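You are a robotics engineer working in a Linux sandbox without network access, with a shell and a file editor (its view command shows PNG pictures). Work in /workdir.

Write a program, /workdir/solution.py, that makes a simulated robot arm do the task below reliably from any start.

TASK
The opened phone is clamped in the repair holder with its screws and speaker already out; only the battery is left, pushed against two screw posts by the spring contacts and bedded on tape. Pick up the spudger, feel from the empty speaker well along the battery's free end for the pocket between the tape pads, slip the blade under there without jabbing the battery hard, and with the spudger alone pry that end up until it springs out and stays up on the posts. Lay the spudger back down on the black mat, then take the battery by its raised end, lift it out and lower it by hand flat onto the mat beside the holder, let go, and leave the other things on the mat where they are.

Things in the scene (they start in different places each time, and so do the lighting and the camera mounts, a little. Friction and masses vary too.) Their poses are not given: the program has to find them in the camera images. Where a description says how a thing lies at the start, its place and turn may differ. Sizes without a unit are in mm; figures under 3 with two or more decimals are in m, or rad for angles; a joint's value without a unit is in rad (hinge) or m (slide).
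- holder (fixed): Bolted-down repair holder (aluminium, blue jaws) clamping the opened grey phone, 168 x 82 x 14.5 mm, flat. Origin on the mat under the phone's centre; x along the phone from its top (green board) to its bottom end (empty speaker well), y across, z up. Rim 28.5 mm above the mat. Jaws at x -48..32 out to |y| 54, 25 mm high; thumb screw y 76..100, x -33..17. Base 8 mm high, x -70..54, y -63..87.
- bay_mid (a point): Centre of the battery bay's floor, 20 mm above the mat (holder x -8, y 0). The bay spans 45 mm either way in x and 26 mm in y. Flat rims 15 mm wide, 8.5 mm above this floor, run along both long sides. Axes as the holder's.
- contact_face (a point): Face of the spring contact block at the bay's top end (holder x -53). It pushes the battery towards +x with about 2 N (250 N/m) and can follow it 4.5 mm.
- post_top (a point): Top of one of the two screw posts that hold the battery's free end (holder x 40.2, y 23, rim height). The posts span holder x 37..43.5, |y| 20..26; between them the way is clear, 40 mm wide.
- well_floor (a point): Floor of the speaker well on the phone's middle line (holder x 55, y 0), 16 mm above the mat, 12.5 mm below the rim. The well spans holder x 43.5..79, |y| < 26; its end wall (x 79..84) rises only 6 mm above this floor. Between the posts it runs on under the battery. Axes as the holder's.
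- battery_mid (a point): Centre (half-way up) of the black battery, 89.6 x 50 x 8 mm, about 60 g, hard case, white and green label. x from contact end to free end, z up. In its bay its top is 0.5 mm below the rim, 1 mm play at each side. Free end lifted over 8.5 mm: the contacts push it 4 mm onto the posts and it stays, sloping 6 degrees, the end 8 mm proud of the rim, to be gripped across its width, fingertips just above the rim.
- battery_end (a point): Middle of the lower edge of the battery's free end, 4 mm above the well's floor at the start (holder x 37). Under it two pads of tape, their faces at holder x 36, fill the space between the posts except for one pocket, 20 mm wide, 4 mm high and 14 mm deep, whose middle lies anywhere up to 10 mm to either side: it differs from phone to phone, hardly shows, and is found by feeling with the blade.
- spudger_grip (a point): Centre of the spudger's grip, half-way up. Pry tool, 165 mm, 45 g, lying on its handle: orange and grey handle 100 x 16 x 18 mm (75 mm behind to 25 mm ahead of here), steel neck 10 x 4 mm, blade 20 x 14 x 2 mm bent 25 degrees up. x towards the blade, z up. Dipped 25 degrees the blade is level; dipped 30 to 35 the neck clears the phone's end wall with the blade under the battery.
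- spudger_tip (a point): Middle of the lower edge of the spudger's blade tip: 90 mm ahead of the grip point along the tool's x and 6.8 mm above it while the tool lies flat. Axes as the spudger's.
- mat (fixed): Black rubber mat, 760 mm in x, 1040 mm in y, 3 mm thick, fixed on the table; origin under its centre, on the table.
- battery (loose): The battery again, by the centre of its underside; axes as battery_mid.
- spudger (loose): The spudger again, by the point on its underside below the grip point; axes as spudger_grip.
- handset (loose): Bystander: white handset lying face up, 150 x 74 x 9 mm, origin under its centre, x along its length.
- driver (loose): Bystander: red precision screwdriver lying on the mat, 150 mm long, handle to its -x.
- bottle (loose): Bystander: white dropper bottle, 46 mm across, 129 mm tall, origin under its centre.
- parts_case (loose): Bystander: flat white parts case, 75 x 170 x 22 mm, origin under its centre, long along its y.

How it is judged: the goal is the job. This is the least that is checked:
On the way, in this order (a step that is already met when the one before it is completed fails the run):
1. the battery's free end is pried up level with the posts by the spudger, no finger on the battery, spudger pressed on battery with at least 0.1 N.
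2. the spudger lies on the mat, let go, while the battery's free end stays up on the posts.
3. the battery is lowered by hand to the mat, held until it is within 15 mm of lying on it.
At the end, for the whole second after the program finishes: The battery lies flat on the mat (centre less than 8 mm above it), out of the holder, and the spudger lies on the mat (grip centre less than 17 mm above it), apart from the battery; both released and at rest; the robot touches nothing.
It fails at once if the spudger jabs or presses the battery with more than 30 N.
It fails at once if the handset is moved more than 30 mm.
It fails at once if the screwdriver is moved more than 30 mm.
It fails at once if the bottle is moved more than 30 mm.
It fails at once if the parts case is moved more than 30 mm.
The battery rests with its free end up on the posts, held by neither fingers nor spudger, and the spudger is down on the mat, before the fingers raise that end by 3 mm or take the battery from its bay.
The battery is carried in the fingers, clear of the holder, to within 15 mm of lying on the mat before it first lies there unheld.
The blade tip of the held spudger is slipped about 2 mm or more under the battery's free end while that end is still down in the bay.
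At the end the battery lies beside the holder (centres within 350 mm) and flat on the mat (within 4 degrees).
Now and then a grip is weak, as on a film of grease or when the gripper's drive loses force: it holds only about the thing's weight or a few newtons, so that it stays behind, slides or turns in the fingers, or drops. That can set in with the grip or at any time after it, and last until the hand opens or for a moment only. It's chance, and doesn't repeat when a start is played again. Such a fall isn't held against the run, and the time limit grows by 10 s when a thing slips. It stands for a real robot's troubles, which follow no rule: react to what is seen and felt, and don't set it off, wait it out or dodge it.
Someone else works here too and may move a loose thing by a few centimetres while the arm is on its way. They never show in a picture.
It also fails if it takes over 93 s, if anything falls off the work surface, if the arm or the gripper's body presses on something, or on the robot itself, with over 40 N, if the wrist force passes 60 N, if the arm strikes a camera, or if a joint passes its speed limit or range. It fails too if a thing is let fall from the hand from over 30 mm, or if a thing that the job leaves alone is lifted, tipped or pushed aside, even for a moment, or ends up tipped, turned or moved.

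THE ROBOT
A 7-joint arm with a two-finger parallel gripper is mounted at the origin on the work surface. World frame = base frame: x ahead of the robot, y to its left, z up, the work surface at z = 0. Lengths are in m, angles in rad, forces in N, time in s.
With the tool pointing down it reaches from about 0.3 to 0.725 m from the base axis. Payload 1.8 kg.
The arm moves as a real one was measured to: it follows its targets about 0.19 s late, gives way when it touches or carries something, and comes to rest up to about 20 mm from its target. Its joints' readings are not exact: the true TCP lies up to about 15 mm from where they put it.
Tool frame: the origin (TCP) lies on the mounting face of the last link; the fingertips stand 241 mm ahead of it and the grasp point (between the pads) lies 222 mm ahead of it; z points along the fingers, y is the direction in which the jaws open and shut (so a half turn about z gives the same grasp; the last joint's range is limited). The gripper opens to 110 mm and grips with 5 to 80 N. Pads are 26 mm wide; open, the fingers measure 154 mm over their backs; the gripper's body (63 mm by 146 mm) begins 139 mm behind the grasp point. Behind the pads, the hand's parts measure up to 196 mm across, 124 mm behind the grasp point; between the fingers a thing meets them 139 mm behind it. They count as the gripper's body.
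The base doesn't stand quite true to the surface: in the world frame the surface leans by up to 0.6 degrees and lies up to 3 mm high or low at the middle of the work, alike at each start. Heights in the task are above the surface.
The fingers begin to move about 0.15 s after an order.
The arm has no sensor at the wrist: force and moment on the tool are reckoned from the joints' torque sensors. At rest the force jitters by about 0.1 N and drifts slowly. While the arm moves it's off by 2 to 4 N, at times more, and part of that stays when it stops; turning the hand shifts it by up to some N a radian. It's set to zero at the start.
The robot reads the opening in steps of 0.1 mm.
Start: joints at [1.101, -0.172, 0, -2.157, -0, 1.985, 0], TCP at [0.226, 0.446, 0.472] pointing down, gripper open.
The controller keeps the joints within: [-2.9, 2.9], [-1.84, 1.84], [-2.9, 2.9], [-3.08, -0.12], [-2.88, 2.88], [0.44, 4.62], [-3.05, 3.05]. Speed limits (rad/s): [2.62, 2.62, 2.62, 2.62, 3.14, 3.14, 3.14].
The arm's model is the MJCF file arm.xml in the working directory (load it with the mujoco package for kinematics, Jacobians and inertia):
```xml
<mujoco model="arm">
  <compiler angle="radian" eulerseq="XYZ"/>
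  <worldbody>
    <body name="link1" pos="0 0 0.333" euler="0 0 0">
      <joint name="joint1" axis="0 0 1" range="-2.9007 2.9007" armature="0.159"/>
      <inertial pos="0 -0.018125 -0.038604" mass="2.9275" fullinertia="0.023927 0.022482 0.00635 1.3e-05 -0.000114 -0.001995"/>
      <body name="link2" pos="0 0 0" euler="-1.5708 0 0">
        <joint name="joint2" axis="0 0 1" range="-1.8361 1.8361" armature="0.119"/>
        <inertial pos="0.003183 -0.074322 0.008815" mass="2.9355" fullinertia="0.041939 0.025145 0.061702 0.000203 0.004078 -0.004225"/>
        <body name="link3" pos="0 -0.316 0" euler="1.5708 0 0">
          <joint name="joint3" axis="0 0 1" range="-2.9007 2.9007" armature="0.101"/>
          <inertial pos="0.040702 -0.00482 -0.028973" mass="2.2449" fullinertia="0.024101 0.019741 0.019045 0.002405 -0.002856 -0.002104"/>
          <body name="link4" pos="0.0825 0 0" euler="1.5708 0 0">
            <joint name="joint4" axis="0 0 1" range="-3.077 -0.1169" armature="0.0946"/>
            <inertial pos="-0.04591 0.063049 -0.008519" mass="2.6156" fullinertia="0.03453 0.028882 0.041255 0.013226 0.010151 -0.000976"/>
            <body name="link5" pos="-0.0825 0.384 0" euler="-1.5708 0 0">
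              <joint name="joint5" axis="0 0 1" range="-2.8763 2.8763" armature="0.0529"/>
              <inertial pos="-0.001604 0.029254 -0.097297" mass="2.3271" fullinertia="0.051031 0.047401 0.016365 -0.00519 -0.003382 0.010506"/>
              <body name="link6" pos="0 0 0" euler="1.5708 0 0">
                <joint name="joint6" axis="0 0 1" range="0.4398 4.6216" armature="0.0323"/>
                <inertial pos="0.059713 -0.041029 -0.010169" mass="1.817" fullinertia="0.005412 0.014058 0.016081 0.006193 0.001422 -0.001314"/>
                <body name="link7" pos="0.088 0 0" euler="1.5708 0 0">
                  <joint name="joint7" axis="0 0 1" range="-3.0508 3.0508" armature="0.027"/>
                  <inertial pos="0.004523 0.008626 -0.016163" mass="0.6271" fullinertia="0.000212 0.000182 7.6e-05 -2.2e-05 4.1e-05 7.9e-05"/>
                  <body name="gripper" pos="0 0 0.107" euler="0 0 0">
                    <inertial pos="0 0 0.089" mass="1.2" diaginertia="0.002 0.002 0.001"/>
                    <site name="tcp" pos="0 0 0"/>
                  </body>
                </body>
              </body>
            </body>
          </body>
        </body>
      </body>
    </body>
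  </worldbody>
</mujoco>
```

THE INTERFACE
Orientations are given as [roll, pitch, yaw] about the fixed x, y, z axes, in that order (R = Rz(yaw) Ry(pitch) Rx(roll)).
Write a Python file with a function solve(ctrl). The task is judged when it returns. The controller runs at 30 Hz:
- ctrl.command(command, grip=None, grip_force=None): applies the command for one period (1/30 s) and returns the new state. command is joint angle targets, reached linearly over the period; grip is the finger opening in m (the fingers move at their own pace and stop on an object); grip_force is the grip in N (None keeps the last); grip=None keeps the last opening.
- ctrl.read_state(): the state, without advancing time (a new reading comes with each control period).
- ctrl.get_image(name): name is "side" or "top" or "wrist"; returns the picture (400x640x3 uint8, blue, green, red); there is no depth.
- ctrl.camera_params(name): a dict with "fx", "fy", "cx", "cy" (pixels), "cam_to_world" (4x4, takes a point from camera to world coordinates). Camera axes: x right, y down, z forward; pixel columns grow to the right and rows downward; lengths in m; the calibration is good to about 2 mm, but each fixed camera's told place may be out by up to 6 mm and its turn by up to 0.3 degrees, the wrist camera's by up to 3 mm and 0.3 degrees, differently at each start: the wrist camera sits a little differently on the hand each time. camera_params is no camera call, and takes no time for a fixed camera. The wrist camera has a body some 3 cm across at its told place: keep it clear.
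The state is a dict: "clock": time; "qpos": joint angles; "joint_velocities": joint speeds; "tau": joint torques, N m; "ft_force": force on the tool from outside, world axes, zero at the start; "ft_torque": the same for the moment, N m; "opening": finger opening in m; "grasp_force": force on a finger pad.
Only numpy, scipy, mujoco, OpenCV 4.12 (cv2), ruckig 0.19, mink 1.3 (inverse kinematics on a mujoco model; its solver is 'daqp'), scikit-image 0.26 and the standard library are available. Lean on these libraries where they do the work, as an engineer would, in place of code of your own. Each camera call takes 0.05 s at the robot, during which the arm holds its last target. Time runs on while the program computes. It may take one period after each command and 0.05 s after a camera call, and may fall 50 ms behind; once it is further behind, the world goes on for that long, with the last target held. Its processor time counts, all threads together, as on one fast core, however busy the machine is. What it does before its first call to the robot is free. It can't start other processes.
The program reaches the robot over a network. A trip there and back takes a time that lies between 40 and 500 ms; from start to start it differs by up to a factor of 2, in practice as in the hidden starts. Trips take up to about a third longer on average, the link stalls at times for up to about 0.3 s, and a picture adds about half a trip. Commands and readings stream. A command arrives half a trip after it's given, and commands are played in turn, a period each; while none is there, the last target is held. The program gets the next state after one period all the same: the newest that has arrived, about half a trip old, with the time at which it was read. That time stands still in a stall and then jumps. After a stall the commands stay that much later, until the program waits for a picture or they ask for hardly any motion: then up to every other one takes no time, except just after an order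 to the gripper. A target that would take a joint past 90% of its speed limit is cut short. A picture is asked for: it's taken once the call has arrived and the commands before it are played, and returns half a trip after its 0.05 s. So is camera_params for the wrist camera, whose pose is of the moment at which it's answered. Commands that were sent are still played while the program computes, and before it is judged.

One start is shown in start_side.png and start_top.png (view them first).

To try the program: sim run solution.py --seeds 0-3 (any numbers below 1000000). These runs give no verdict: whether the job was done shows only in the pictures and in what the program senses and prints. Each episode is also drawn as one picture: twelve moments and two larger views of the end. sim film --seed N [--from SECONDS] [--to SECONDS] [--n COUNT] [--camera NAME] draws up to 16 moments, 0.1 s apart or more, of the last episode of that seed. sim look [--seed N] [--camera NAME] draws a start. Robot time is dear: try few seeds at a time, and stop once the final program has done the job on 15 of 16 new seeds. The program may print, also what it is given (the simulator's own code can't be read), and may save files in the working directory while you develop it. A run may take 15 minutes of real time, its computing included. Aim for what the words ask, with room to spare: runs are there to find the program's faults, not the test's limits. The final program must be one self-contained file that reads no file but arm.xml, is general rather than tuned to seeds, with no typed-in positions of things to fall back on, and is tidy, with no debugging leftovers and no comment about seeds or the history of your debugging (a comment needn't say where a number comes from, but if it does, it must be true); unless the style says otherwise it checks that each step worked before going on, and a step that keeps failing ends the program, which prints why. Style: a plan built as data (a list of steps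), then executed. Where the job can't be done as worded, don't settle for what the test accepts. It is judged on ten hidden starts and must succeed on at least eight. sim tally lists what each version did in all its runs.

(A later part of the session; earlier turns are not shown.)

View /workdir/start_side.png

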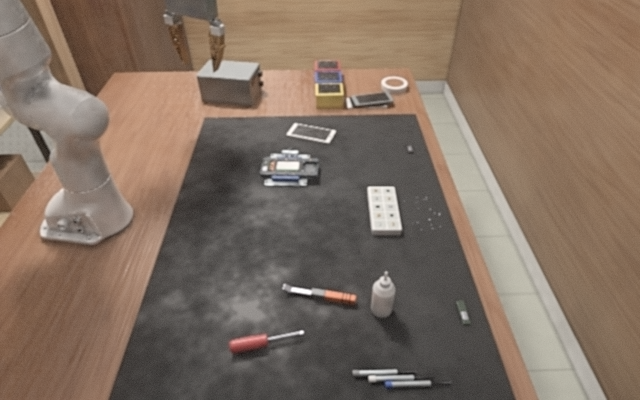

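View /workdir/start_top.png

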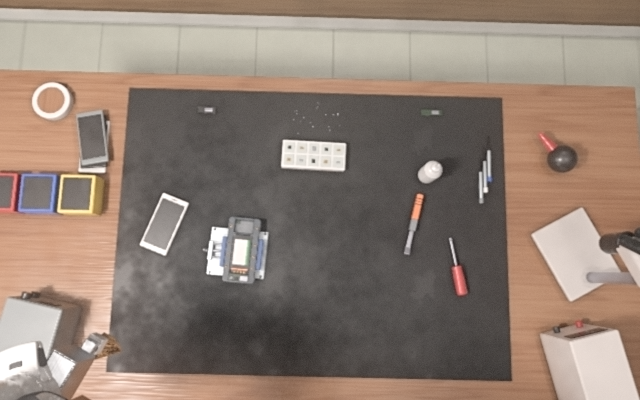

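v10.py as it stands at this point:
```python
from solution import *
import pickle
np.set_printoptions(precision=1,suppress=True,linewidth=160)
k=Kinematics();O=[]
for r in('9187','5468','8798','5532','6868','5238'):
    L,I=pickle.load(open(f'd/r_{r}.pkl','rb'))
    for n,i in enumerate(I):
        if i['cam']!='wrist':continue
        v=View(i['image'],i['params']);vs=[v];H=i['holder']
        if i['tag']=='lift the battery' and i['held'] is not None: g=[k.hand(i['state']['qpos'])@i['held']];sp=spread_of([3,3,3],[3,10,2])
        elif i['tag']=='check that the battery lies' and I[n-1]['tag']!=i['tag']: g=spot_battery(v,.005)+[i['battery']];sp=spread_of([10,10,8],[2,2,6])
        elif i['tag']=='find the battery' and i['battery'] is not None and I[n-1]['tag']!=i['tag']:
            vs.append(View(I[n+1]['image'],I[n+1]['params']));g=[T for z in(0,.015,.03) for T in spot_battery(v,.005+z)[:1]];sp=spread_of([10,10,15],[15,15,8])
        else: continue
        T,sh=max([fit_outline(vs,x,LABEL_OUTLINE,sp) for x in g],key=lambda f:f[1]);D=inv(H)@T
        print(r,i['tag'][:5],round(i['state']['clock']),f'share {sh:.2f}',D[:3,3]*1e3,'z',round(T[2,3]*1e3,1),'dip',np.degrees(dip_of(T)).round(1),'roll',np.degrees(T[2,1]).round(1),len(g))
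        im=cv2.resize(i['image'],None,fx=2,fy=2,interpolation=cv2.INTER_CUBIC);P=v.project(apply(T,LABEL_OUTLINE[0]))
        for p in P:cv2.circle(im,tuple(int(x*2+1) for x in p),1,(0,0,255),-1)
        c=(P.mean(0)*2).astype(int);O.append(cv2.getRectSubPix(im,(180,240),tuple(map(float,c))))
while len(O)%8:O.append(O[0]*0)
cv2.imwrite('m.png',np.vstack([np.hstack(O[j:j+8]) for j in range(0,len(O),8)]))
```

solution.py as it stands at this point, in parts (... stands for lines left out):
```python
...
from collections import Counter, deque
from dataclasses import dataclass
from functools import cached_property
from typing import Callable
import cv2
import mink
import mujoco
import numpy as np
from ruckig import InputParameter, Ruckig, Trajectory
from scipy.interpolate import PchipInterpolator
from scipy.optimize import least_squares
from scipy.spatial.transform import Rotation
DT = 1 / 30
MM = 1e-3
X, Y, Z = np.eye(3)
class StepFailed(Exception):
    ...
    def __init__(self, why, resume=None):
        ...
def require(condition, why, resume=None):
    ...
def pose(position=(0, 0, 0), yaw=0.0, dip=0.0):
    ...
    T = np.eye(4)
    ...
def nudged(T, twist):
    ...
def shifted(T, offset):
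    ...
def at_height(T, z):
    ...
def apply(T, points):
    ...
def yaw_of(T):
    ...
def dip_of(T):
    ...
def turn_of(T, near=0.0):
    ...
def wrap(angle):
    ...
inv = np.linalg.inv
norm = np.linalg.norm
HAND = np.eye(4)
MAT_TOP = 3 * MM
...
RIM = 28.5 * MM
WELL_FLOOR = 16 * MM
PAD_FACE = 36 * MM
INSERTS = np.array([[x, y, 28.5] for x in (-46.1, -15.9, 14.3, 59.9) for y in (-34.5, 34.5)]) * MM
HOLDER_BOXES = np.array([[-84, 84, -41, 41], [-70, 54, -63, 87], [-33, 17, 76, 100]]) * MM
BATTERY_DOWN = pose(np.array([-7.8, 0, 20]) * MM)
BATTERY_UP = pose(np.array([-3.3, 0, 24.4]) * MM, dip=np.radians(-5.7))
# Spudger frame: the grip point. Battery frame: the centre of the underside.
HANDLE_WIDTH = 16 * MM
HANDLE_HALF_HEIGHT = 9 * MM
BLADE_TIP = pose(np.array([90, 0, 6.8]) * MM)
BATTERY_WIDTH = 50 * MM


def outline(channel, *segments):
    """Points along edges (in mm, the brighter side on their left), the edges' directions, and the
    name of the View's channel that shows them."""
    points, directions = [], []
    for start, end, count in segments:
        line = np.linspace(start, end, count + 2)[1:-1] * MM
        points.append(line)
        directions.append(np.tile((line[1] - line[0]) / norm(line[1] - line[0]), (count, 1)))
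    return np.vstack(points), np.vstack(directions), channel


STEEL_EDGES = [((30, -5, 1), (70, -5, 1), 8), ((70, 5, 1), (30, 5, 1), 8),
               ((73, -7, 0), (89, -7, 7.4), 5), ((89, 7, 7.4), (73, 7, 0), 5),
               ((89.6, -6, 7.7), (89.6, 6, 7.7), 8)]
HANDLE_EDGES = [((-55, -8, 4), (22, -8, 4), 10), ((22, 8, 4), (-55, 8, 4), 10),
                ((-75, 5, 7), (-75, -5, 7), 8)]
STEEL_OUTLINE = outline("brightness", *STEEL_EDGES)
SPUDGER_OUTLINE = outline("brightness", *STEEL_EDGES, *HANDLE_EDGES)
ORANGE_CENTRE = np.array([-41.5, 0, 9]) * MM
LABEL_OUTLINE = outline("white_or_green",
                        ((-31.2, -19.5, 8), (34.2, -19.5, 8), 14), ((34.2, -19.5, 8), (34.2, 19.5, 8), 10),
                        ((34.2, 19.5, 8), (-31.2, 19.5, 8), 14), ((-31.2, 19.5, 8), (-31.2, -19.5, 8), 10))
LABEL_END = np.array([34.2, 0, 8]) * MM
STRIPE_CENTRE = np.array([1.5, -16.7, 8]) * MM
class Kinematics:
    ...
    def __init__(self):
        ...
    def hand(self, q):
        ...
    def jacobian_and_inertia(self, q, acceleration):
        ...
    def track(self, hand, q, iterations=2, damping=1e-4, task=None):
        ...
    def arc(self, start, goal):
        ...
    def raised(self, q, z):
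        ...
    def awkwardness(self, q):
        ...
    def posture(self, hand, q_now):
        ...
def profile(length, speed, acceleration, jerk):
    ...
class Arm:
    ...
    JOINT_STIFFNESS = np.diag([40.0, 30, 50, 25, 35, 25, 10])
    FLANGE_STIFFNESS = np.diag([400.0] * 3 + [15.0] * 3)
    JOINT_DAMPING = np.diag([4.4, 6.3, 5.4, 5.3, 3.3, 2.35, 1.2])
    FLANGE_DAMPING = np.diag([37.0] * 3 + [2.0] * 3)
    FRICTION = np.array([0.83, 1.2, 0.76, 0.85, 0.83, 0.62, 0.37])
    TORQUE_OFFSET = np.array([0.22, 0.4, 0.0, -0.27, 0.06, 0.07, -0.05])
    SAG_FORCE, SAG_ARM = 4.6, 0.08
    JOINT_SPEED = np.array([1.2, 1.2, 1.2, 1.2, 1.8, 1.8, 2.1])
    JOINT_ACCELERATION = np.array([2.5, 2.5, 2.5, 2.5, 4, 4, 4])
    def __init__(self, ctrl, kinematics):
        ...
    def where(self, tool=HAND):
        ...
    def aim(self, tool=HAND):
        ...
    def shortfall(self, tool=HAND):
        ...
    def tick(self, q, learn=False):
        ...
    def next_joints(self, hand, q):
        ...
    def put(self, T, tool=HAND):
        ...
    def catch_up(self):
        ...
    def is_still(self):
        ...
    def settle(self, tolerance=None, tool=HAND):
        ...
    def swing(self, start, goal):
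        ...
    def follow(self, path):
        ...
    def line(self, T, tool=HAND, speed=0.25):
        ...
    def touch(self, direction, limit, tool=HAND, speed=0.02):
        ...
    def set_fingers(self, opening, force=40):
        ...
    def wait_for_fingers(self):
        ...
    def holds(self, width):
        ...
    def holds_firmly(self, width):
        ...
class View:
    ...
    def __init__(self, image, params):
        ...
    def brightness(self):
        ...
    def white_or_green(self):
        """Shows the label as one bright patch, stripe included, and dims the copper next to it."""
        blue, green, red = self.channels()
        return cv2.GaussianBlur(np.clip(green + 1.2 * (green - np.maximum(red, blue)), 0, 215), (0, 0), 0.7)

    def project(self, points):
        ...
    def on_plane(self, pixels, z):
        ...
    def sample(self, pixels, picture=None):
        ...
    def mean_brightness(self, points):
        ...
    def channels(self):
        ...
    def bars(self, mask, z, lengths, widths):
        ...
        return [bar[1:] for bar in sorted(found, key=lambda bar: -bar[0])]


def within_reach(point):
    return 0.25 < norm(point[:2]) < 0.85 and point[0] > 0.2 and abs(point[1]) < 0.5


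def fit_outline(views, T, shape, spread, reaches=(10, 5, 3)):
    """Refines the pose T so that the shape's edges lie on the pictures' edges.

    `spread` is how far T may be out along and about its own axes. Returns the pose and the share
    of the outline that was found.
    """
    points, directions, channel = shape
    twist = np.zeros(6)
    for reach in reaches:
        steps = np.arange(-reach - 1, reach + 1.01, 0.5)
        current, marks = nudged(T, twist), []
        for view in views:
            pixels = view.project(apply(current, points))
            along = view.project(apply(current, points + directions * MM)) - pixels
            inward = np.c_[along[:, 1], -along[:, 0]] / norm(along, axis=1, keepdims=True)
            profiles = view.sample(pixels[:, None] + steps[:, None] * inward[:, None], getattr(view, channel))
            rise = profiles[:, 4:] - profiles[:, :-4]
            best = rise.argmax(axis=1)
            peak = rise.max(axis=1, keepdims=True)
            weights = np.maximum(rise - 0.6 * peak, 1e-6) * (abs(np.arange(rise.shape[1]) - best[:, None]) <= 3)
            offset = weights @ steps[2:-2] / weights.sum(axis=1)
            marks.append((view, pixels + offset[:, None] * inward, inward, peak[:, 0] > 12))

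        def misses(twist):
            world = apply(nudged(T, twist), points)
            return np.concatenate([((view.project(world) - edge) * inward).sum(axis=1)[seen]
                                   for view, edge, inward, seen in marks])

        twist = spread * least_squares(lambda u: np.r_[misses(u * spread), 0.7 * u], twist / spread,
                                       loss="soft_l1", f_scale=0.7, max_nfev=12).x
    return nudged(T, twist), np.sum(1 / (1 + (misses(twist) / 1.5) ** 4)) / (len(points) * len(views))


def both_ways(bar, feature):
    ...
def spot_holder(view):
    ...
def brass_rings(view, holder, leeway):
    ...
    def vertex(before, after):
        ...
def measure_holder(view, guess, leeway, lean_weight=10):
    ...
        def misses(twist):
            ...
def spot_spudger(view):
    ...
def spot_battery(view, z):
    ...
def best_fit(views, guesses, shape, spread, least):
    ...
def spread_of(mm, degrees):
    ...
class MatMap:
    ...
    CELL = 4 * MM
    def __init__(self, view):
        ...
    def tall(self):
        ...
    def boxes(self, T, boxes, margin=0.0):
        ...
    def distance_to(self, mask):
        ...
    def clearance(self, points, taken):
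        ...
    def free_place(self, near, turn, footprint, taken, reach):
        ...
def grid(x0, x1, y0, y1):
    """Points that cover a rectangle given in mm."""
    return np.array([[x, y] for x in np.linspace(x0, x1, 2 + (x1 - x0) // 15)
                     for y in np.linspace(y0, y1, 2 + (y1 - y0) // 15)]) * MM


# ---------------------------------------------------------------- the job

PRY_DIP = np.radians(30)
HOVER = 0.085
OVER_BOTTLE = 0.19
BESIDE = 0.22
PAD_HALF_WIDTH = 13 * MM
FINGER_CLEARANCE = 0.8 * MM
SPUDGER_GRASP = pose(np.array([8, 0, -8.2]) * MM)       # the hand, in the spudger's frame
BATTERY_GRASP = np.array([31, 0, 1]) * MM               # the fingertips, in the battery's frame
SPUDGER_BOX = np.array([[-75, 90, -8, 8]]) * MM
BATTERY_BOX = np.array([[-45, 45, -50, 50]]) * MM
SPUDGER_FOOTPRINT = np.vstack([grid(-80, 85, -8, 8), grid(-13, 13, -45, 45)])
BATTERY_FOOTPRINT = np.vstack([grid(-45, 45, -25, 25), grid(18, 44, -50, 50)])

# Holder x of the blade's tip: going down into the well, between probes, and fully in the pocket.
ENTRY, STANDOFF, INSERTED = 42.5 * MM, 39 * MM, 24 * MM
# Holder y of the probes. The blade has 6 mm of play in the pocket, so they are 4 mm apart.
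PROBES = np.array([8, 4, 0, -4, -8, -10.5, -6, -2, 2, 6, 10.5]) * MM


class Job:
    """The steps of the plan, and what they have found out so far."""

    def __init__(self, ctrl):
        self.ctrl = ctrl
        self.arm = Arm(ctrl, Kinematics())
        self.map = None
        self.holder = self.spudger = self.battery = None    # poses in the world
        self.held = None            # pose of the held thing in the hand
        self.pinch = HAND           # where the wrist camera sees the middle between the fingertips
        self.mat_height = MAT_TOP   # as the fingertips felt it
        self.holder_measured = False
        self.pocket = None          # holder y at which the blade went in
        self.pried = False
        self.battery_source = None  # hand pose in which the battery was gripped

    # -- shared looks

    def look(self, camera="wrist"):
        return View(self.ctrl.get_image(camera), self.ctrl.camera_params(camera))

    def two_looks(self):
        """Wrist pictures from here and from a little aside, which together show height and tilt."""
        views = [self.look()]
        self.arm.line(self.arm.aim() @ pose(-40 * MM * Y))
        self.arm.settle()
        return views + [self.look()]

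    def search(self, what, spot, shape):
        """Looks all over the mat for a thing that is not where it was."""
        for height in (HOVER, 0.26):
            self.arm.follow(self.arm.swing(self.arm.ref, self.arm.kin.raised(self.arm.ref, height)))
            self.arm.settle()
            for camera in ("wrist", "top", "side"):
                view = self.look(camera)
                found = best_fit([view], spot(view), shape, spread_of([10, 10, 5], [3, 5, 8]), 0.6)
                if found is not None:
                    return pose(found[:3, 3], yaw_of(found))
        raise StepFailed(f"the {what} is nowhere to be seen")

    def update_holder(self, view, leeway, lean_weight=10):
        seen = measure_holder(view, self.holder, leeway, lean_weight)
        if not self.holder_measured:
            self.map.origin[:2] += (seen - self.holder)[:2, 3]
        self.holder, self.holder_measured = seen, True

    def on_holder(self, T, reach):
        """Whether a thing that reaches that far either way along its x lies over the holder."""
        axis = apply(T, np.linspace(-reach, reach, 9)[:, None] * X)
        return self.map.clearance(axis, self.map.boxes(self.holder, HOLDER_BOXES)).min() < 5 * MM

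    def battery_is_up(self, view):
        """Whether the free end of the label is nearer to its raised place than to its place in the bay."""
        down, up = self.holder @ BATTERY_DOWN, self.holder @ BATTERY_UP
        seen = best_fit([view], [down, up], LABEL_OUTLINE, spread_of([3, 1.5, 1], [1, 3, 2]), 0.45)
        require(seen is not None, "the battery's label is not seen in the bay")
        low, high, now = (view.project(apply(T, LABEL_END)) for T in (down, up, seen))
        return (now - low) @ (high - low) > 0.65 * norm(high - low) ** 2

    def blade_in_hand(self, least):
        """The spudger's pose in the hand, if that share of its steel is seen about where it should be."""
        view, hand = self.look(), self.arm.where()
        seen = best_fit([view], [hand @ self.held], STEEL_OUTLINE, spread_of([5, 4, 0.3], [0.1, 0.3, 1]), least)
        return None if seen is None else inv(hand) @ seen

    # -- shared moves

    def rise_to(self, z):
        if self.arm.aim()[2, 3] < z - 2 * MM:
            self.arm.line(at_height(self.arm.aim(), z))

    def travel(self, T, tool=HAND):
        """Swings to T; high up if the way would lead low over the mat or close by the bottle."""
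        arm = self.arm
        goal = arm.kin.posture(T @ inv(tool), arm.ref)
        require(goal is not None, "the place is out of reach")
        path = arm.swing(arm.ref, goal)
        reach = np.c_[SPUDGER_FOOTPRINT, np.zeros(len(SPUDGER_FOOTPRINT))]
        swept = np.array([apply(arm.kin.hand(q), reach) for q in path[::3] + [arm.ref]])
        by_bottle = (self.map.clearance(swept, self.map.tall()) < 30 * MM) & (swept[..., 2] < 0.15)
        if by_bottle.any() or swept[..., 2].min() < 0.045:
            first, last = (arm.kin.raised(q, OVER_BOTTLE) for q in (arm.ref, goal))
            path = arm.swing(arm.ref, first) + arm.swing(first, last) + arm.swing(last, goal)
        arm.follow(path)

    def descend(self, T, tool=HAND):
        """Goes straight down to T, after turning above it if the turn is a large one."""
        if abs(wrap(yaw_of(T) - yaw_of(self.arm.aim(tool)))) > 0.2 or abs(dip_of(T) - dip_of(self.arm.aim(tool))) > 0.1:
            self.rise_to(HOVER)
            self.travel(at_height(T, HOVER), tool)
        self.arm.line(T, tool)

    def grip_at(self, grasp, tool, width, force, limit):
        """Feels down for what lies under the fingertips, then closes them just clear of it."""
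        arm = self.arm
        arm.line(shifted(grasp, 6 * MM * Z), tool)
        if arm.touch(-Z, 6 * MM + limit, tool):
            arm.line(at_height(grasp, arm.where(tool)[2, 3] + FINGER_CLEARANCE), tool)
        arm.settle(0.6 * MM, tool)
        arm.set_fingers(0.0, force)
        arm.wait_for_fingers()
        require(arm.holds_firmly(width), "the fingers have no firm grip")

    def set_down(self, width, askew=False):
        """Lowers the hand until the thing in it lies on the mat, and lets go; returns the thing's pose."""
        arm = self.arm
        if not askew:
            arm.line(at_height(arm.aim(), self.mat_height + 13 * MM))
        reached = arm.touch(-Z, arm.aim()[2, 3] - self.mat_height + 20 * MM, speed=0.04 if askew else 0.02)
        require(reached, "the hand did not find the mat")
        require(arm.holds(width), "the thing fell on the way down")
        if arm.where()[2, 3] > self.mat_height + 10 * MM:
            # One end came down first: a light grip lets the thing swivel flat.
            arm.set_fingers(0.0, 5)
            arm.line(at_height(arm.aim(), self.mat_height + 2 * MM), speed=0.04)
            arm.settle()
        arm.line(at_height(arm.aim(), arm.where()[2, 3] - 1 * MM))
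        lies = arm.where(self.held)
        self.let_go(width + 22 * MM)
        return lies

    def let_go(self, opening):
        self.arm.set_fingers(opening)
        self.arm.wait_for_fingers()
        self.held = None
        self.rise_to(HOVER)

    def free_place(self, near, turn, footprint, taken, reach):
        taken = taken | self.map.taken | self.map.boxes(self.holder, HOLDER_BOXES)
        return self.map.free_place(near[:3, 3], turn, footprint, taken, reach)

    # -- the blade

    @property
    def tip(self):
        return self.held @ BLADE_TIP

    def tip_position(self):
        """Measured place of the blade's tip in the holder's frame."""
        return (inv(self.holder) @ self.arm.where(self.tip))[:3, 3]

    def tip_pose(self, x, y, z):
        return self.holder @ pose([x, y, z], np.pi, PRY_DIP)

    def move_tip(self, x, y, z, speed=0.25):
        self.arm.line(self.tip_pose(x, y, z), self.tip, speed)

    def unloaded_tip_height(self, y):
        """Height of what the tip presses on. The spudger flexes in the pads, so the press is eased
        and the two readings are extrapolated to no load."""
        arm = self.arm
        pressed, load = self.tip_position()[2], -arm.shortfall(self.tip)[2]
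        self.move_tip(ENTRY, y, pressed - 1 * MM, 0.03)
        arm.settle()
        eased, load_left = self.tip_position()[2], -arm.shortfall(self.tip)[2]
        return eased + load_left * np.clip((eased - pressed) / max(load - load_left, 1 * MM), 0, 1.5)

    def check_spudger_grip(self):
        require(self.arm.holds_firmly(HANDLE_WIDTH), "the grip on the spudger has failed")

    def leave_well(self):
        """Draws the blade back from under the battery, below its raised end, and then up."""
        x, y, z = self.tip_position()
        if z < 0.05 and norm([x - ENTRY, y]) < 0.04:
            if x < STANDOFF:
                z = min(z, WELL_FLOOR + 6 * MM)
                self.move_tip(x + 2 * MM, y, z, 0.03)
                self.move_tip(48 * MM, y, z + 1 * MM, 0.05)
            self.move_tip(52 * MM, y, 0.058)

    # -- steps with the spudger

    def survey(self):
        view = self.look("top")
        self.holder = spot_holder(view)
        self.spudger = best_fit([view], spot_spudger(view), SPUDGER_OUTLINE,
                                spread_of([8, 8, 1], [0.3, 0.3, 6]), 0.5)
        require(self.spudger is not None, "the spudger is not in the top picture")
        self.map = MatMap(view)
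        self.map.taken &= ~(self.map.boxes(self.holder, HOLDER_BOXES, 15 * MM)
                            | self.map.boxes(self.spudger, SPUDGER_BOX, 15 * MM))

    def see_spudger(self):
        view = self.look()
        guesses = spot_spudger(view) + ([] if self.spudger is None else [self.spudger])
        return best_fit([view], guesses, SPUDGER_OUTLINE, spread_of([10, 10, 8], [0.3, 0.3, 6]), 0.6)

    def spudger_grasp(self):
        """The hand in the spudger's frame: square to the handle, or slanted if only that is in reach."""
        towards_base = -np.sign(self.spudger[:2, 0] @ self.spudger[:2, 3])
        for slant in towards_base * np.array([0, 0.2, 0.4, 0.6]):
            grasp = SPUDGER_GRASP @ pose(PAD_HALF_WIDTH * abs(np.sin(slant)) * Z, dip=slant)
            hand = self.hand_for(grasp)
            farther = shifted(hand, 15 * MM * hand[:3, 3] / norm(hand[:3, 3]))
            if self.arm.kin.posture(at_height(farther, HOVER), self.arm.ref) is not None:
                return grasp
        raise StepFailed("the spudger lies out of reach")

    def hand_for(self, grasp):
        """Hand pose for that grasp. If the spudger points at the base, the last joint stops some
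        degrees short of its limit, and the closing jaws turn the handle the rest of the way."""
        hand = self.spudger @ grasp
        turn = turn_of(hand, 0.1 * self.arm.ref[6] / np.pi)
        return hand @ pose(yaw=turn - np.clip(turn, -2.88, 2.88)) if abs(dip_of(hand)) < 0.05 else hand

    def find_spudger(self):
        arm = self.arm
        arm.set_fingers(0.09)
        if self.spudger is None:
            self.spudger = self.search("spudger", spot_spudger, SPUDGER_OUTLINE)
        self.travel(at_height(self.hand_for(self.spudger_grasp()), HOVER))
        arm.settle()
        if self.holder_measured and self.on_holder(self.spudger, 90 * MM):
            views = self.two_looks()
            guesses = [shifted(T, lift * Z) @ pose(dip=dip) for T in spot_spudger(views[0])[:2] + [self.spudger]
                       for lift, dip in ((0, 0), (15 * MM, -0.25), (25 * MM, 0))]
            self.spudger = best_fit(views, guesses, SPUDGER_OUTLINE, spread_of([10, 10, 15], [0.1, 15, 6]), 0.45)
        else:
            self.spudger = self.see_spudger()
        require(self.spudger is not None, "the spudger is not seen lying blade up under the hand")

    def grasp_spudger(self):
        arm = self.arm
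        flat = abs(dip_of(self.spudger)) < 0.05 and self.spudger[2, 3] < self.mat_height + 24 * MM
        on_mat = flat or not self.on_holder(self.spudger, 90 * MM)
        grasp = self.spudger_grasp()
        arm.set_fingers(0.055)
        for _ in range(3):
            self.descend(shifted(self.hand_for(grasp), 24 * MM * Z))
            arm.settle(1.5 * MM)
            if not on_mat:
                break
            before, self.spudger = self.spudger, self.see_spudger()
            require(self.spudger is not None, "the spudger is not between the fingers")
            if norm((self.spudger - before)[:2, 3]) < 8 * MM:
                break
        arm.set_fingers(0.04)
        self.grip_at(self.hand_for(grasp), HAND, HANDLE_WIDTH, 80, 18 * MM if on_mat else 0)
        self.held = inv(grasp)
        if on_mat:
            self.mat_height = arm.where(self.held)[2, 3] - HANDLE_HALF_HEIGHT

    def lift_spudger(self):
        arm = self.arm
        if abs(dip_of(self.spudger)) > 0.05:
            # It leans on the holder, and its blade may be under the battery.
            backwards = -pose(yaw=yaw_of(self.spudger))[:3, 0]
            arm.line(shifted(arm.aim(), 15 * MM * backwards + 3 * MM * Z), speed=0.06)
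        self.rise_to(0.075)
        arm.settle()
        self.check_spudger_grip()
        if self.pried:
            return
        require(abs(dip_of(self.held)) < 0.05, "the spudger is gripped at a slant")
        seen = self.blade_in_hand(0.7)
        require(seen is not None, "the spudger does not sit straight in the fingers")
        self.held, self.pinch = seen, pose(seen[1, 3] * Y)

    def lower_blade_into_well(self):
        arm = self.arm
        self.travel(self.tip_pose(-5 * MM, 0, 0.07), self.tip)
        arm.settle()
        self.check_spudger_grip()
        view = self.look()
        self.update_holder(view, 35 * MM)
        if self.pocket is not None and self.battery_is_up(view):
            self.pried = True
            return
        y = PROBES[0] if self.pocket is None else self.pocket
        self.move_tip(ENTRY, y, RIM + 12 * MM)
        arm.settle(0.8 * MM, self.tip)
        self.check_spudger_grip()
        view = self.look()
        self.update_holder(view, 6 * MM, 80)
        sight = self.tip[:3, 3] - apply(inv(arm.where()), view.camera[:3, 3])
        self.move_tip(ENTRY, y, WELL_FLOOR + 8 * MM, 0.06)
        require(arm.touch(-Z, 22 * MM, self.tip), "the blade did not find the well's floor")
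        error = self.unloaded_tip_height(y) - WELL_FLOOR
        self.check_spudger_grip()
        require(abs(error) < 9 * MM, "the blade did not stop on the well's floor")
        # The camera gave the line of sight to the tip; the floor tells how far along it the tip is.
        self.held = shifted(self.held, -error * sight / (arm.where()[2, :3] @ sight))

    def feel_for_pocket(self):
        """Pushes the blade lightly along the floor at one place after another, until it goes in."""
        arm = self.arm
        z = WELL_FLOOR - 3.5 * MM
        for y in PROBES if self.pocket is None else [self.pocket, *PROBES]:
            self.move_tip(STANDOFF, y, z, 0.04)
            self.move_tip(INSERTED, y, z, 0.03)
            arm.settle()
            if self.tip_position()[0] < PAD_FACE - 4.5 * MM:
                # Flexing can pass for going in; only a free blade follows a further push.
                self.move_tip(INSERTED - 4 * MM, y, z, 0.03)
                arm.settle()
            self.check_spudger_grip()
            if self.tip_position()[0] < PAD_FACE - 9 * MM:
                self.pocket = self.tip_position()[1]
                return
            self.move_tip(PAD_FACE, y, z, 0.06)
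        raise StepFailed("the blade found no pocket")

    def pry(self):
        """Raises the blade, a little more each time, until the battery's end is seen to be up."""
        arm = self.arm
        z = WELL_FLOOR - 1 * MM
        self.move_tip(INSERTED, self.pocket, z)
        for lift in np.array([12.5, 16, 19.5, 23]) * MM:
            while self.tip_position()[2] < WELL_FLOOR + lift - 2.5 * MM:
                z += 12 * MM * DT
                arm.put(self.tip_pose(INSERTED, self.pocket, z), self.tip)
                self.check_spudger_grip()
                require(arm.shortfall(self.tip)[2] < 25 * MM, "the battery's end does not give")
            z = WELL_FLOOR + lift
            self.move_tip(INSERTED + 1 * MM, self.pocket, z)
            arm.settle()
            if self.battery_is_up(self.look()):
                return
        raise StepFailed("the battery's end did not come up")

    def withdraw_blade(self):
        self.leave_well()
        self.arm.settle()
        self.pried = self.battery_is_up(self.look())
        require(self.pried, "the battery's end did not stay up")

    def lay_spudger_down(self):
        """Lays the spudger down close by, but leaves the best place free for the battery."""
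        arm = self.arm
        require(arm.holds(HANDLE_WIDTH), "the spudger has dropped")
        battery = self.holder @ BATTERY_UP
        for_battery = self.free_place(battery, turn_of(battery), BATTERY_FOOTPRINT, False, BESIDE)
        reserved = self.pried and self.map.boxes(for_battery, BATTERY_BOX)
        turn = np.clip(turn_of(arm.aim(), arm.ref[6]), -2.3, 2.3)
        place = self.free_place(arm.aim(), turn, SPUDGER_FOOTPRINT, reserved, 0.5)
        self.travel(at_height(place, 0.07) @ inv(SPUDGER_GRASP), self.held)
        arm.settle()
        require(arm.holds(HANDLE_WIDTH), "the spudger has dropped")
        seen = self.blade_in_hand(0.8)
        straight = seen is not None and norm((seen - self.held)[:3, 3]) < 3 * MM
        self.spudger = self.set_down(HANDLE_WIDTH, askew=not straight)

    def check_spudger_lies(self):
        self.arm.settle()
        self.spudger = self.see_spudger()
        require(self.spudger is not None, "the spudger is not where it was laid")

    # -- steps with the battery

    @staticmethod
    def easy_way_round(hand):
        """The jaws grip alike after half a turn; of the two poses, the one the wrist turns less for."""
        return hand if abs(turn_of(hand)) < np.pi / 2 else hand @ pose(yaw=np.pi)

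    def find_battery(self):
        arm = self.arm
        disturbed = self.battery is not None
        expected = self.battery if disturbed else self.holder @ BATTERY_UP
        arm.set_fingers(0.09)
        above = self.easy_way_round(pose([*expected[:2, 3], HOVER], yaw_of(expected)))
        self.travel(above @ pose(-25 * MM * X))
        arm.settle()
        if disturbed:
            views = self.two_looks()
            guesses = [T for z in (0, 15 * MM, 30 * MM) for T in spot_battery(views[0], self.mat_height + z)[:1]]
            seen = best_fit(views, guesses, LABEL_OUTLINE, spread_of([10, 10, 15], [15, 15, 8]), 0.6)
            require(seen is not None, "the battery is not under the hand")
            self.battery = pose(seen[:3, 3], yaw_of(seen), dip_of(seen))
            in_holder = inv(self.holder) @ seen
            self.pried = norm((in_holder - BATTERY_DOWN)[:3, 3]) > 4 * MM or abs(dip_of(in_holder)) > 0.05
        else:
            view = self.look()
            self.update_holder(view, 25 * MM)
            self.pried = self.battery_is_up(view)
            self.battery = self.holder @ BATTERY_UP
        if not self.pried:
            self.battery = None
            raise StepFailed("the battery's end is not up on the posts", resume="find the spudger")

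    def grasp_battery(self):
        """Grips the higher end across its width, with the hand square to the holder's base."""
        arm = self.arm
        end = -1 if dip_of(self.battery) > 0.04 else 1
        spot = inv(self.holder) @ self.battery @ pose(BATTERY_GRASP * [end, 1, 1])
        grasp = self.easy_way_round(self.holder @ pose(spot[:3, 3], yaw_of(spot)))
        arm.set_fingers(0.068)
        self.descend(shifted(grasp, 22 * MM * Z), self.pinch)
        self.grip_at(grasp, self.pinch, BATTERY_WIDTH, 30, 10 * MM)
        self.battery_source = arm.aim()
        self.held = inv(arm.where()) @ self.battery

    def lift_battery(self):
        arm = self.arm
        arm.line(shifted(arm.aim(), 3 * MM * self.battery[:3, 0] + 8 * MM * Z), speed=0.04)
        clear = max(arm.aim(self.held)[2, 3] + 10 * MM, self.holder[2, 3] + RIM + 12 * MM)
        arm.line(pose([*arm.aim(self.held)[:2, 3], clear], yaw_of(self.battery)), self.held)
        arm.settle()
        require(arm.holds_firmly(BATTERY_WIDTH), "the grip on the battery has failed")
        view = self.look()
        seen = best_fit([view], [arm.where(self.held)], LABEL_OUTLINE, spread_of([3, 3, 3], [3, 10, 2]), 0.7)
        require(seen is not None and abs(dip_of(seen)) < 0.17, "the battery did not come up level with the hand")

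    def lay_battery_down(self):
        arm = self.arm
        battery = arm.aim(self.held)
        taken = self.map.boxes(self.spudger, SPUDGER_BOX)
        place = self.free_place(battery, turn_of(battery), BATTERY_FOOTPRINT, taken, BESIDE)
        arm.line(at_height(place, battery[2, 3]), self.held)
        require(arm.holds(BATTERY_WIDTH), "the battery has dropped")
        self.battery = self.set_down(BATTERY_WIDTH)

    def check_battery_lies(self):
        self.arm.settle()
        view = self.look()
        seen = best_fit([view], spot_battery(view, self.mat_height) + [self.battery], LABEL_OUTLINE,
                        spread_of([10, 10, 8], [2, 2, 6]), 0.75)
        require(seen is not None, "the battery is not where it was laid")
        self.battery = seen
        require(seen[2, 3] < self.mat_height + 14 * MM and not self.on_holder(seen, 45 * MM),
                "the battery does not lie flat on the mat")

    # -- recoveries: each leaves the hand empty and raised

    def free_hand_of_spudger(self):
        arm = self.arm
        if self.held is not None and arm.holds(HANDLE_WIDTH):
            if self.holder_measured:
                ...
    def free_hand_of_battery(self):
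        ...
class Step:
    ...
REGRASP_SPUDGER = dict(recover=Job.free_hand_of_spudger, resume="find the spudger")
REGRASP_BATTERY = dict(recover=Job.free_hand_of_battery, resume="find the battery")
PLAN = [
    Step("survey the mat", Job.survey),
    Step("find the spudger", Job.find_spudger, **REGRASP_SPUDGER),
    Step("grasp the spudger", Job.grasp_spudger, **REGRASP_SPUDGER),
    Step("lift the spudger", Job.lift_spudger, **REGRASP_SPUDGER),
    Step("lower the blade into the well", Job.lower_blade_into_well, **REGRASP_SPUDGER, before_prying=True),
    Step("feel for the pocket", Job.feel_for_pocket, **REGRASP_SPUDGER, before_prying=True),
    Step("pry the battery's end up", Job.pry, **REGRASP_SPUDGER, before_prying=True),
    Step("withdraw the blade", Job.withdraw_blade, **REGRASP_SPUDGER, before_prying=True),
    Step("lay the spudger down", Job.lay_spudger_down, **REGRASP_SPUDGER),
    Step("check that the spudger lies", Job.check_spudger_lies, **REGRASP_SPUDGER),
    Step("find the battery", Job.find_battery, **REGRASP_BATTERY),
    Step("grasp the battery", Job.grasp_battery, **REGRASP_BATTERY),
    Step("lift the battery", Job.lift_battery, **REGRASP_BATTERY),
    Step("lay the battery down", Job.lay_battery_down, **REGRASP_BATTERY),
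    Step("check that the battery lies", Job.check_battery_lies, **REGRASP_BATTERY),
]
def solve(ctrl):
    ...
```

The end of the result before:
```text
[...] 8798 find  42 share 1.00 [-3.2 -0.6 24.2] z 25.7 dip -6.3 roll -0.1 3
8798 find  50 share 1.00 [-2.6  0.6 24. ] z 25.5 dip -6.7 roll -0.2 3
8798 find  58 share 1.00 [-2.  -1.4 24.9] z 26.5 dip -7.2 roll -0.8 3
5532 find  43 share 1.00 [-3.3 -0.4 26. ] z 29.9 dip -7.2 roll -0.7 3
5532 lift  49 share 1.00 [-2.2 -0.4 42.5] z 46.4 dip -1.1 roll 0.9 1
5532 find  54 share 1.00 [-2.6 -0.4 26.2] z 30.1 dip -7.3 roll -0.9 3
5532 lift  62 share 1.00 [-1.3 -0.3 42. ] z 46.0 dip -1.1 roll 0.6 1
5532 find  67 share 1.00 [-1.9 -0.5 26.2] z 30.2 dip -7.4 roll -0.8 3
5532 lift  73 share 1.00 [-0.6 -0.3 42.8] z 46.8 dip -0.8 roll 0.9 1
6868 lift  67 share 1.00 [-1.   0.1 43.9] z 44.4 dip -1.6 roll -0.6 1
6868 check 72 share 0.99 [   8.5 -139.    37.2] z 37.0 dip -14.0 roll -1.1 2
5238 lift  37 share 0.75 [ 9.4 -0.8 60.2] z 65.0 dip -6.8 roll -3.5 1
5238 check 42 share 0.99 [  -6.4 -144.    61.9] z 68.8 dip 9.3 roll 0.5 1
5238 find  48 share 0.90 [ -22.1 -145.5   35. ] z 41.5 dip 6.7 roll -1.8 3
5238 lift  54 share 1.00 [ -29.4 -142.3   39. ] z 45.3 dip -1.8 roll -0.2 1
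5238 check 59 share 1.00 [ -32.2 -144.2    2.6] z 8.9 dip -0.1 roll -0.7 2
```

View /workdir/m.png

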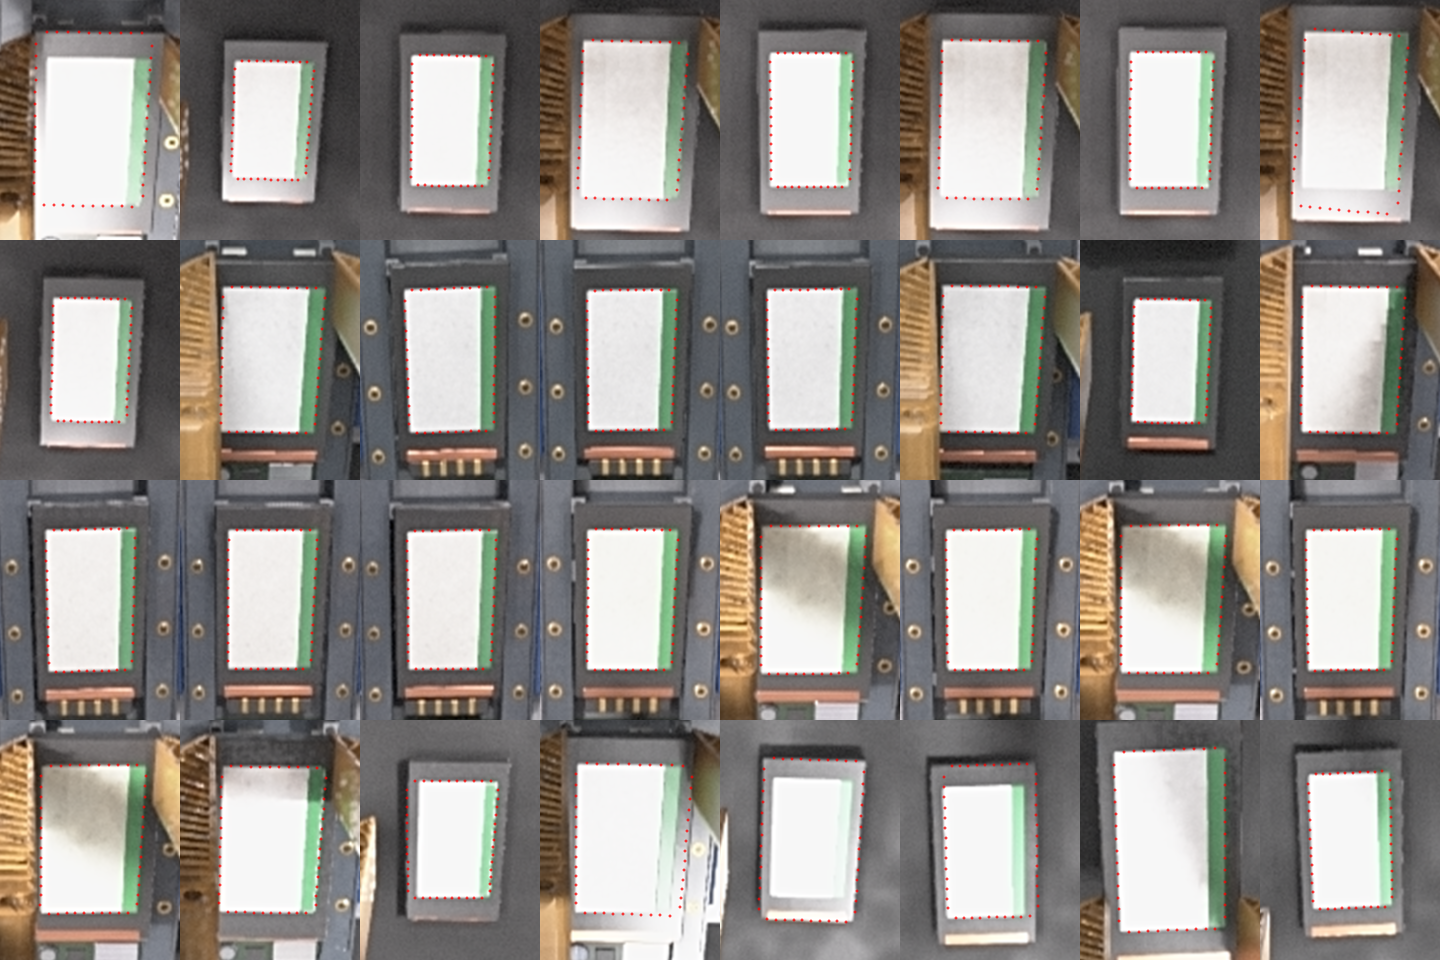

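```bash
cd /workdir; python - <<'E'
exec(open('ed.py').read())
between("def outline(","STEEL_EDGES =",'''class Outline:
    """Points along a thing's edges, each given in mm as (start, end, count), brighter side on the left.

    `channel` names the View's picture that shows them; `reaches` are the pixels searched in each pass.
    """

    def __init__(self, edges, channel, reaches):
        lines = [np.linspace(start, end, count + 2)[1:-1] * MM for start, end, count in edges]
        self.points = np.vstack(lines)
        self.directions = np.vstack([np.tile(line[1] - line[0], (len(line), 1)) for line in lines])
        self.channel, self.reaches = channel, reaches


''')
between("STEEL_OUTLINE =","LABEL_END",'''LABEL_EDGES = [((-31.2, -19.5, 8), (34.2, -19.5, 8), 12), ((34.2, -19.5, 8), (34.2, 19.5, 8), 12),
               ((34.2, 19.5, 8), (-31.2, 19.5, 8), 12), ((-31.2, 19.5, 8), (-31.2, -19.5, 8), 12)]
STEEL_OUTLINE = Outline(STEEL_EDGES, "brightness", (10, 5, 3))
SPUDGER_OUTLINE = Outline(STEEL_EDGES + HANDLE_EDGES, "brightness", (10, 5, 3))
LABEL_OUTLINE = Outline(LABEL_EDGES, "white_or_green", (3, 2.5, 2))  # short, to stay off the case's edges
ORANGE_CENTRE = np.array([-41.5, 0, 9]) * MM
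''')
rep("0, 215), (0, 0)","0, 250), (0, 0)")
rep("def fit_outline(views, T, shape, spread, reaches=(10, 5, 3)):","def fit_outline(views, T, shape, spread):")
rep("points, directions, channel = shape","points = shape.points")
rep("for reach in reaches:","for reach in shape.reaches:")
rep("points + directions * MM","points + 0.2 * shape.directions")
rep("getattr(view, channel)","getattr(view, shape.channel)")
between("        twist = spread * least_squares","    return nudged(T, twist), np.sum",'''        def residuals(scaled):
            miss = misses(scaled * spread)
            return np.r_[miss / (1 + 2 * miss ** 2) ** 0.25, 1.2 * scaled]

        twist = spread * least_squares(residuals, twist / spread, max_nfev=10).x
''')
between("        view = self.look()\n        seen = best_fit([view], [arm.where(self.held)]","    def lay_battery_down",'''        view, hand = self.look(), arm.where()
        level, *sagged = (fit_outline([view], hand @ pose(dip=side * sag) @ self.held, LABEL_OUTLINE,
                                      spread_of([2, 2, 1.5], [1, 2, 2]))[1]
                          for side in [np.sign(self.held[0, 3])] for sag in (0, 0.2, 0.3, 0.4, 0.5))
        require(level > max(0.3, max(sagged) - 0.1), "the battery did not come up level with the hand")

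''')
rep('''        level, *sagged = (fit_outline([view], hand @ pose(dip=side * sag) @ self.held, LABEL_OUTLINE,
                                      spread_of([2, 2, 1.5], [1, 2, 2]))[1]
                          for side in [np.sign(self.held[0, 3])] for sag in (0, 0.2, 0.3, 0.4, 0.5))
''','''        hanging = [hand @ pose(dip=sag * np.sign(self.held[0, 3])) @ self.held for sag in (0, 0.2, 0.3, 0.4, 0.5)]
        level, *sagged = (fit_outline([view], T, LABEL_OUTLINE, spread_of([2, 2, 1.5], [1, 2, 2]))[1] for T in hanging)
''')
between("        seen = best_fit([view], spot_battery(view, self.mat_height)","    # -- recoveries",'''        seen = best_fit([view], [self.battery] + spot_battery(view, self.mat_height), LABEL_OUTLINE,
                        spread_of([5, 5, 4], [1, 1, 4]), 0.5)
        require(seen is not None, "the battery is not seen lying flat where it was laid")
        self.battery = seen
        require(not self.on_holder(seen, 45 * MM), "the battery is not clear of the holder")

''')
rep("(0, 15 * MM, 30 * MM) for T in spot_battery(views[0], self.mat_height + z)[:1]]","np.arange(0, 36, 7) * MM for T in spot_battery(views[0], self.mat_height + z)[:1]]")
rep("spread_of([10, 10, 15], [15, 15, 8]), 0.6)\n            require(seen is not None, \"the battery is not under","spread_of([5, 5, 6], [8, 8, 4]), 0.5)\n            require(seen is not None, \"the battery is not under")
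rep("pose(-40 * MM * Y)","pose(35 * MM * Y)")
save()
s=open('v10.py').read()
s=s.replace("sp=spread_of([3,3,3],[3,10,2])","sp=spread_of([2,2,1.5],[1,2,2]);print('   sag',[round(fit_outline([v],k.hand(i['state']['qpos'])@pose(dip=x*np.sign(i['held'][0,3]))@i['held'],LABEL_OUTLINE,sp)[1],2).item() for x in(0,.1,.2,.3,.4,.5)])")
s=s.replace("[10,10,8],[2,2,6]","[5,5,4],[1,1,4]").replace("[10,10,15],[15,15,8]","[5,5,6],[8,8,4]").replace("(0,.015,.03)","np.arange(0,36,7)*MM").replace("LABEL_OUTLINE[0]","LABEL_OUTLINE.points")
open('v10.py','w').write(s)
E
python v10.py
cat > v11.py <<'E'
from solution import *
import pickle,glob
np.set_printoptions(precision=1,suppress=True,linewidth=160)
k=Kinematics()
for f in sorted(glob.glob('d/r_*')):
    L,I=pickle.load(open(f,'rb'));o=[]
    for n,i in enumerate(I):
        if i['cam']!='wrist':continue
        v=View(i['image'],i['params']);H=i['holder'];t=i['tag'][:4]
        if t in('pry ','with') or (t=='lowe' and n+1<len(I) and I[n+1]['tag']==i['tag']) or (i['tag']=='find the battery' and i['battery'] is None):
            if t in('lowe','find'):H=measure_holder(v,H,.035)
            d,u=H@BATTERY_DOWN,H@BATTERY_UP;T,sh=max([fit_outline([v],x,LABEL_OUTLINE,spread_of([3,1.5,1],[1,3,2])) for x in(d,u)],key=lambda f:f[1])
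            lo,hi,now=(v.project(apply(x,LABEL_END)) for x in(d,u,T));o.append(f"{t} {(now-lo)@(hi-lo)/norm(hi-lo)**2:.2f}/{sh:.2f}")
    v=View(I[0]['image'],I[0]['params']);o.append('top %.2f'%max(fit_outline([v],g,SPUDGER_OUTLINE,spread_of([8,8,1],[.3,.3,6]))[1] for g in spot_spudger(v)))
    for i in I[1:3]:
        v=View(i['image'],i['params']);T,sh=max([fit_outline([v],g,SPUDGER_OUTLINE,spread_of([10,10,8],[.3,.3,6])) for g in spot_spudger(v)+[i['spudger']]],key=lambda f:f[1]);o.append(f"z{T[2,3]*1e3-9:.1f}/{sh:.2f}")
    print(f[4:8],*o)
E
python v11.py
```

```text
0260 lowe -0.02/0.90 pry  1.07/1.00 with 1.42/0.72 find 1.15/1.00 top 1.00 z6.1/1.00 z4.5/1.00
0967 lowe 0.01/0.96 pry  1.14/1.00 with 1.13/0.70 find 1.13/1.00 top 1.00 z3.2/1.00 z2.3/0.99
1053 lowe 0.02/0.99 pry  1.06/1.00 with 1.21/0.72 find 1.05/1.00 top 1.00 z6.4/1.00 z5.9/0.98
1367 lowe 0.02/0.90 pry  0.97/1.00 with 1.11/0.70 find 1.02/1.00 top 1.00 z9.0/0.99 z8.5/0.99
1738 lowe 0.01/0.97 pry  1.17/1.00 with 1.09/0.70 find 1.11/1.00 top 1.00 z10.0/0.98 z9.2/0.98
3331 lowe -0.02/0.99 pry  1.11/1.00 with 1.04/0.68 find 1.08/1.00 top 1.00 z7.2/1.00 z5.4/0.97
5133 lowe 0.00/0.85 pry  1.02/1.00 with 1.15/0.69 find 1.06/1.00 top 1.00 z6.0/1.00 z5.9/0.99
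5233 lowe -0.02/0.89 pry  1.05/1.00 with 1.19/0.70 find 1.04/1.00 top 1.00 z9.8/0.99 z10.0/0.99
5238 lowe 0.00/0.89 pry  1.20/1.00 with 1.08/0.70 find 1.16/1.00 top 1.00 z6.9/0.99 z6.7/0.98
5468 lowe -0.05/0.87 pry  1.11/1.00 with 0.99/0.68 find 1.00/1.00 top 1.00 z0.8/1.00 z1.6/1.00
5532 lowe 0.02/0.90 pry  1.06/1.00 with 1.11/0.69 find 0.95/1.00 top 1.00 z10.0/1.00 z8.4/1.00
6832 lowe 0.02/0.92 top 1.00 z6.3/0.99 z5.0/0.99
6868 lowe -0.02/0.97 pry  1.17/1.00 with 1.21/0.71 find 1.15/1.00 top 1.00 z4.8/0.99 z4.4/0.99
6981 lowe -0.02/0.92 pry  1.05/1.00 with 1.10/0.70 find 1.11/1.00 top 0.99 z2.8/0.99 z1.3/0.95
7748 lowe 0.02/0.87 pry  1.14/1.00 with 1.09/0.70 find 1.12/1.00 top 1.00 z3.9/0.98 z4.2/0.97
8375 lowe -0.02/0.89 pry  1.00/1.00 with 1.10/0.70 find 1.07/1.00 top 1.00 z5.2/1.00 z4.7/0.98
8541 lowe -0.00/0.89 pry  1.03/1.00 with 1.42/0.70 find 1.25/1.00 top 1.00 z6.8/1.00 z6.2/1.00
8633 lowe -0.02/0.96 pry  1.16/1.00 with 1.06/0.71 find 1.10/1.00 top 1.00 z8.2/0.99 z7.4/0.96
8747 lowe 0.03/0.90 pry  1.12/1.00 with 1.01/0.69 find 1.09/1.00 top 1.00 z9.7/0.98 z9.0/0.97
8798 lowe -0.00/0.87 pry  1.04/1.00 with 1.20/0.71 find 0.99/1.00 top 1.00 z8.9/0.99 z8.1/0.98
9187 lowe 0.02/0.92 pry  1.10/1.00 with 1.21/0.70 find 1.11/0.98 top 1.00 z4.9/0.99 z4.6/0.99
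  File "/workdir/v10.py", line 13
    vs.append(View(I[n+1]['image'],I[n+1]['params']));g=[T for z innp.arange(0,36,7)*MM for T in spot_battery(v,.005+z)[:1]];sp=spread_of([5,5,6],[8,8,4])
                                                                 ^^^^
SyntaxError: 'in' expected after for-loop variables
```

```bash
cd /workdir; sed -i 's/innp/in np/' v10.py; python v10.py
```

```text
   sag [0.75, 0.62, 0.63, 0.59, 0.56, 0.56]
9187 lift  42 share 0.75 [-1.7  0.1 42.4] z 46.4 dip -0.2 roll -0.1 1
9187 check 47 share 1.00 [  29.9 -142.3   -3. ] z 2.0 dip -0.6 roll -0.0 2
9187 find  49 share 0.99 [  31.8 -140.7   -0.5] z 4.5 dip -0.3 roll -0.4 6
   sag [1.0, 0.9, 0.73, 0.68, 0.65, 0.61]
9187 lift  56 share 1.00 [  32.4 -140.6   38.2] z 43.3 dip -1.5 roll -0.1 1
9187 find  61 share 1.00 [  32.8 -142.1    1.2] z 6.2 dip -0.6 roll -0.8 6
   sag [1.0, 1.0, 0.74, 0.69, 0.66, 0.63]
9187 lift  68 share 1.00 [  33.5 -142.1   37.4] z 42.5 dip -1.8 roll 0.1 1
9187 find  73 share 1.00 [  33.3 -143.6    1.3] z 6.4 dip 0.1 roll -0.3 6
   sag [1.0, 0.98, 0.74, 0.7, 0.66, 0.64]
9187 lift  81 share 1.00 [  34.4 -143.3   37.3] z 42.4 dip -2.7 roll 0.1 1
9187 check 85 share 1.00 [  29.6 -141.9   -1.2] z 3.8 dip -0.3 roll -0.0 2
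   sag [1.0, 1.0, 0.74, 0.7, 0.66, 0.63]
5468 lift  46 share 1.00 [-3.4 -0.7 41. ] z 44.8 dip -1.0 roll 0.0 1
5468 find  51 share 1.00 [-4.1 -0.5 23.1] z 26.8 dip -5.8 roll -1.4 6
5468 find  58 share 0.99 [-3.1  1.  23.8] z 27.5 dip -6.4 roll -0.8 6
5468 find  66 share 0.99 [-3.1 -1.  22. ] z 25.8 dip -5.3 roll -1.4 6
   sag [0.98, 0.97, 0.37, 0.32, 0.3, 0.28]
5468 lift  72 share 0.98 [-4.4 -3.3 38.3] z 42.1 dip -6.0 roll -0.4 1
5468 check 77 share 1.00 [-163.4   -6.4    0.2] z 0.9 dip -0.4 roll -0.0 2
   sag [1.0, 1.0, 0.72, 0.67, 0.66, 0.65]
8798 lift  37 share 1.00 [-2.6  0.2 41.9] z 43.4 dip -0.7 roll -0.1 1
8798 find  42 share 1.00 [-3.3 -0.6 23.6] z 25.1 dip -6.3 roll -0.0 6
8798 find  50 share 1.00 [-2.9  0.5 22.6] z 24.1 dip -6.1 roll -0.3 6
8798 find  58 share 1.00 [-2.3 -1.4 23.5] z 25.0 dip -6.7 roll -0.5 6
5532 find  43 share 1.00 [-3.6 -0.3 25. ] z 29.0 dip -7.1 roll -0.2 6
   sag [1.0, 1.0, 0.72, 0.67, 0.68, 0.61]
5532 lift  49 share 1.00 [-2.4 -0.5 42.1] z 46.0 dip -1.3 roll 0.2 1
5532 find  54 share 1.00 [-2.8 -0.3 25.2] z 29.1 dip -7.3 roll -0.7 6
   sag [1.0, 1.0, 0.72, 0.67, 0.67, 0.62]
5532 lift  62 share 1.00 [-1.4 -0.4 41.7] z 45.7 dip -1.3 roll 0.1 1
5532 find  67 share 1.00 [-2.1 -0.4 25.3] z 29.2 dip -7.4 roll -0.6 6
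   sag [1.0, 1.0, 0.72, 0.67, 0.68, 0.62]
5532 lift  73 share 1.00 [-0.8 -0.5 42.4] z 46.3 dip -0.9 roll 0.2 1
   sag [1.0, 1.0, 0.69, 0.65, 0.61, 0.59]
6868 lift  67 share 1.00 [-1.6  0.  42.8] z 43.3 dip -1.3 roll -0.1 1
6868 check 72 share 1.00 [  -9.8 -139.9    1.1] z 0.4 dip -0.5 roll 0.1 2
   sag [0.89, 0.73, 0.74, 0.69, 0.64, 0.61]
5238 lift  37 share 0.89 [-2.1 -0.3 41.8] z 46.3 dip 0.1 roll 0.2 1
5238 check 42 share 1.00 [ -33.2 -143.1   -0.3] z 6.0 dip 0.0 roll -0.1 1
5238 find  48 share 0.73 [ -23.  -144.9   -2.6] z 3.9 dip -3.0 roll -1.3 6
   sag [1.0, 0.98, 0.91, 0.66, 0.6, 0.61]
5238 lift  54 share 1.00 [ -29.7 -142.5   37.7] z 44.1 dip 0.1 roll -0.1 1
5238 check 59 share 1.00 [ -32.4 -144.2    0.8] z 7.1 dip 0.2 roll -0.0 2
```

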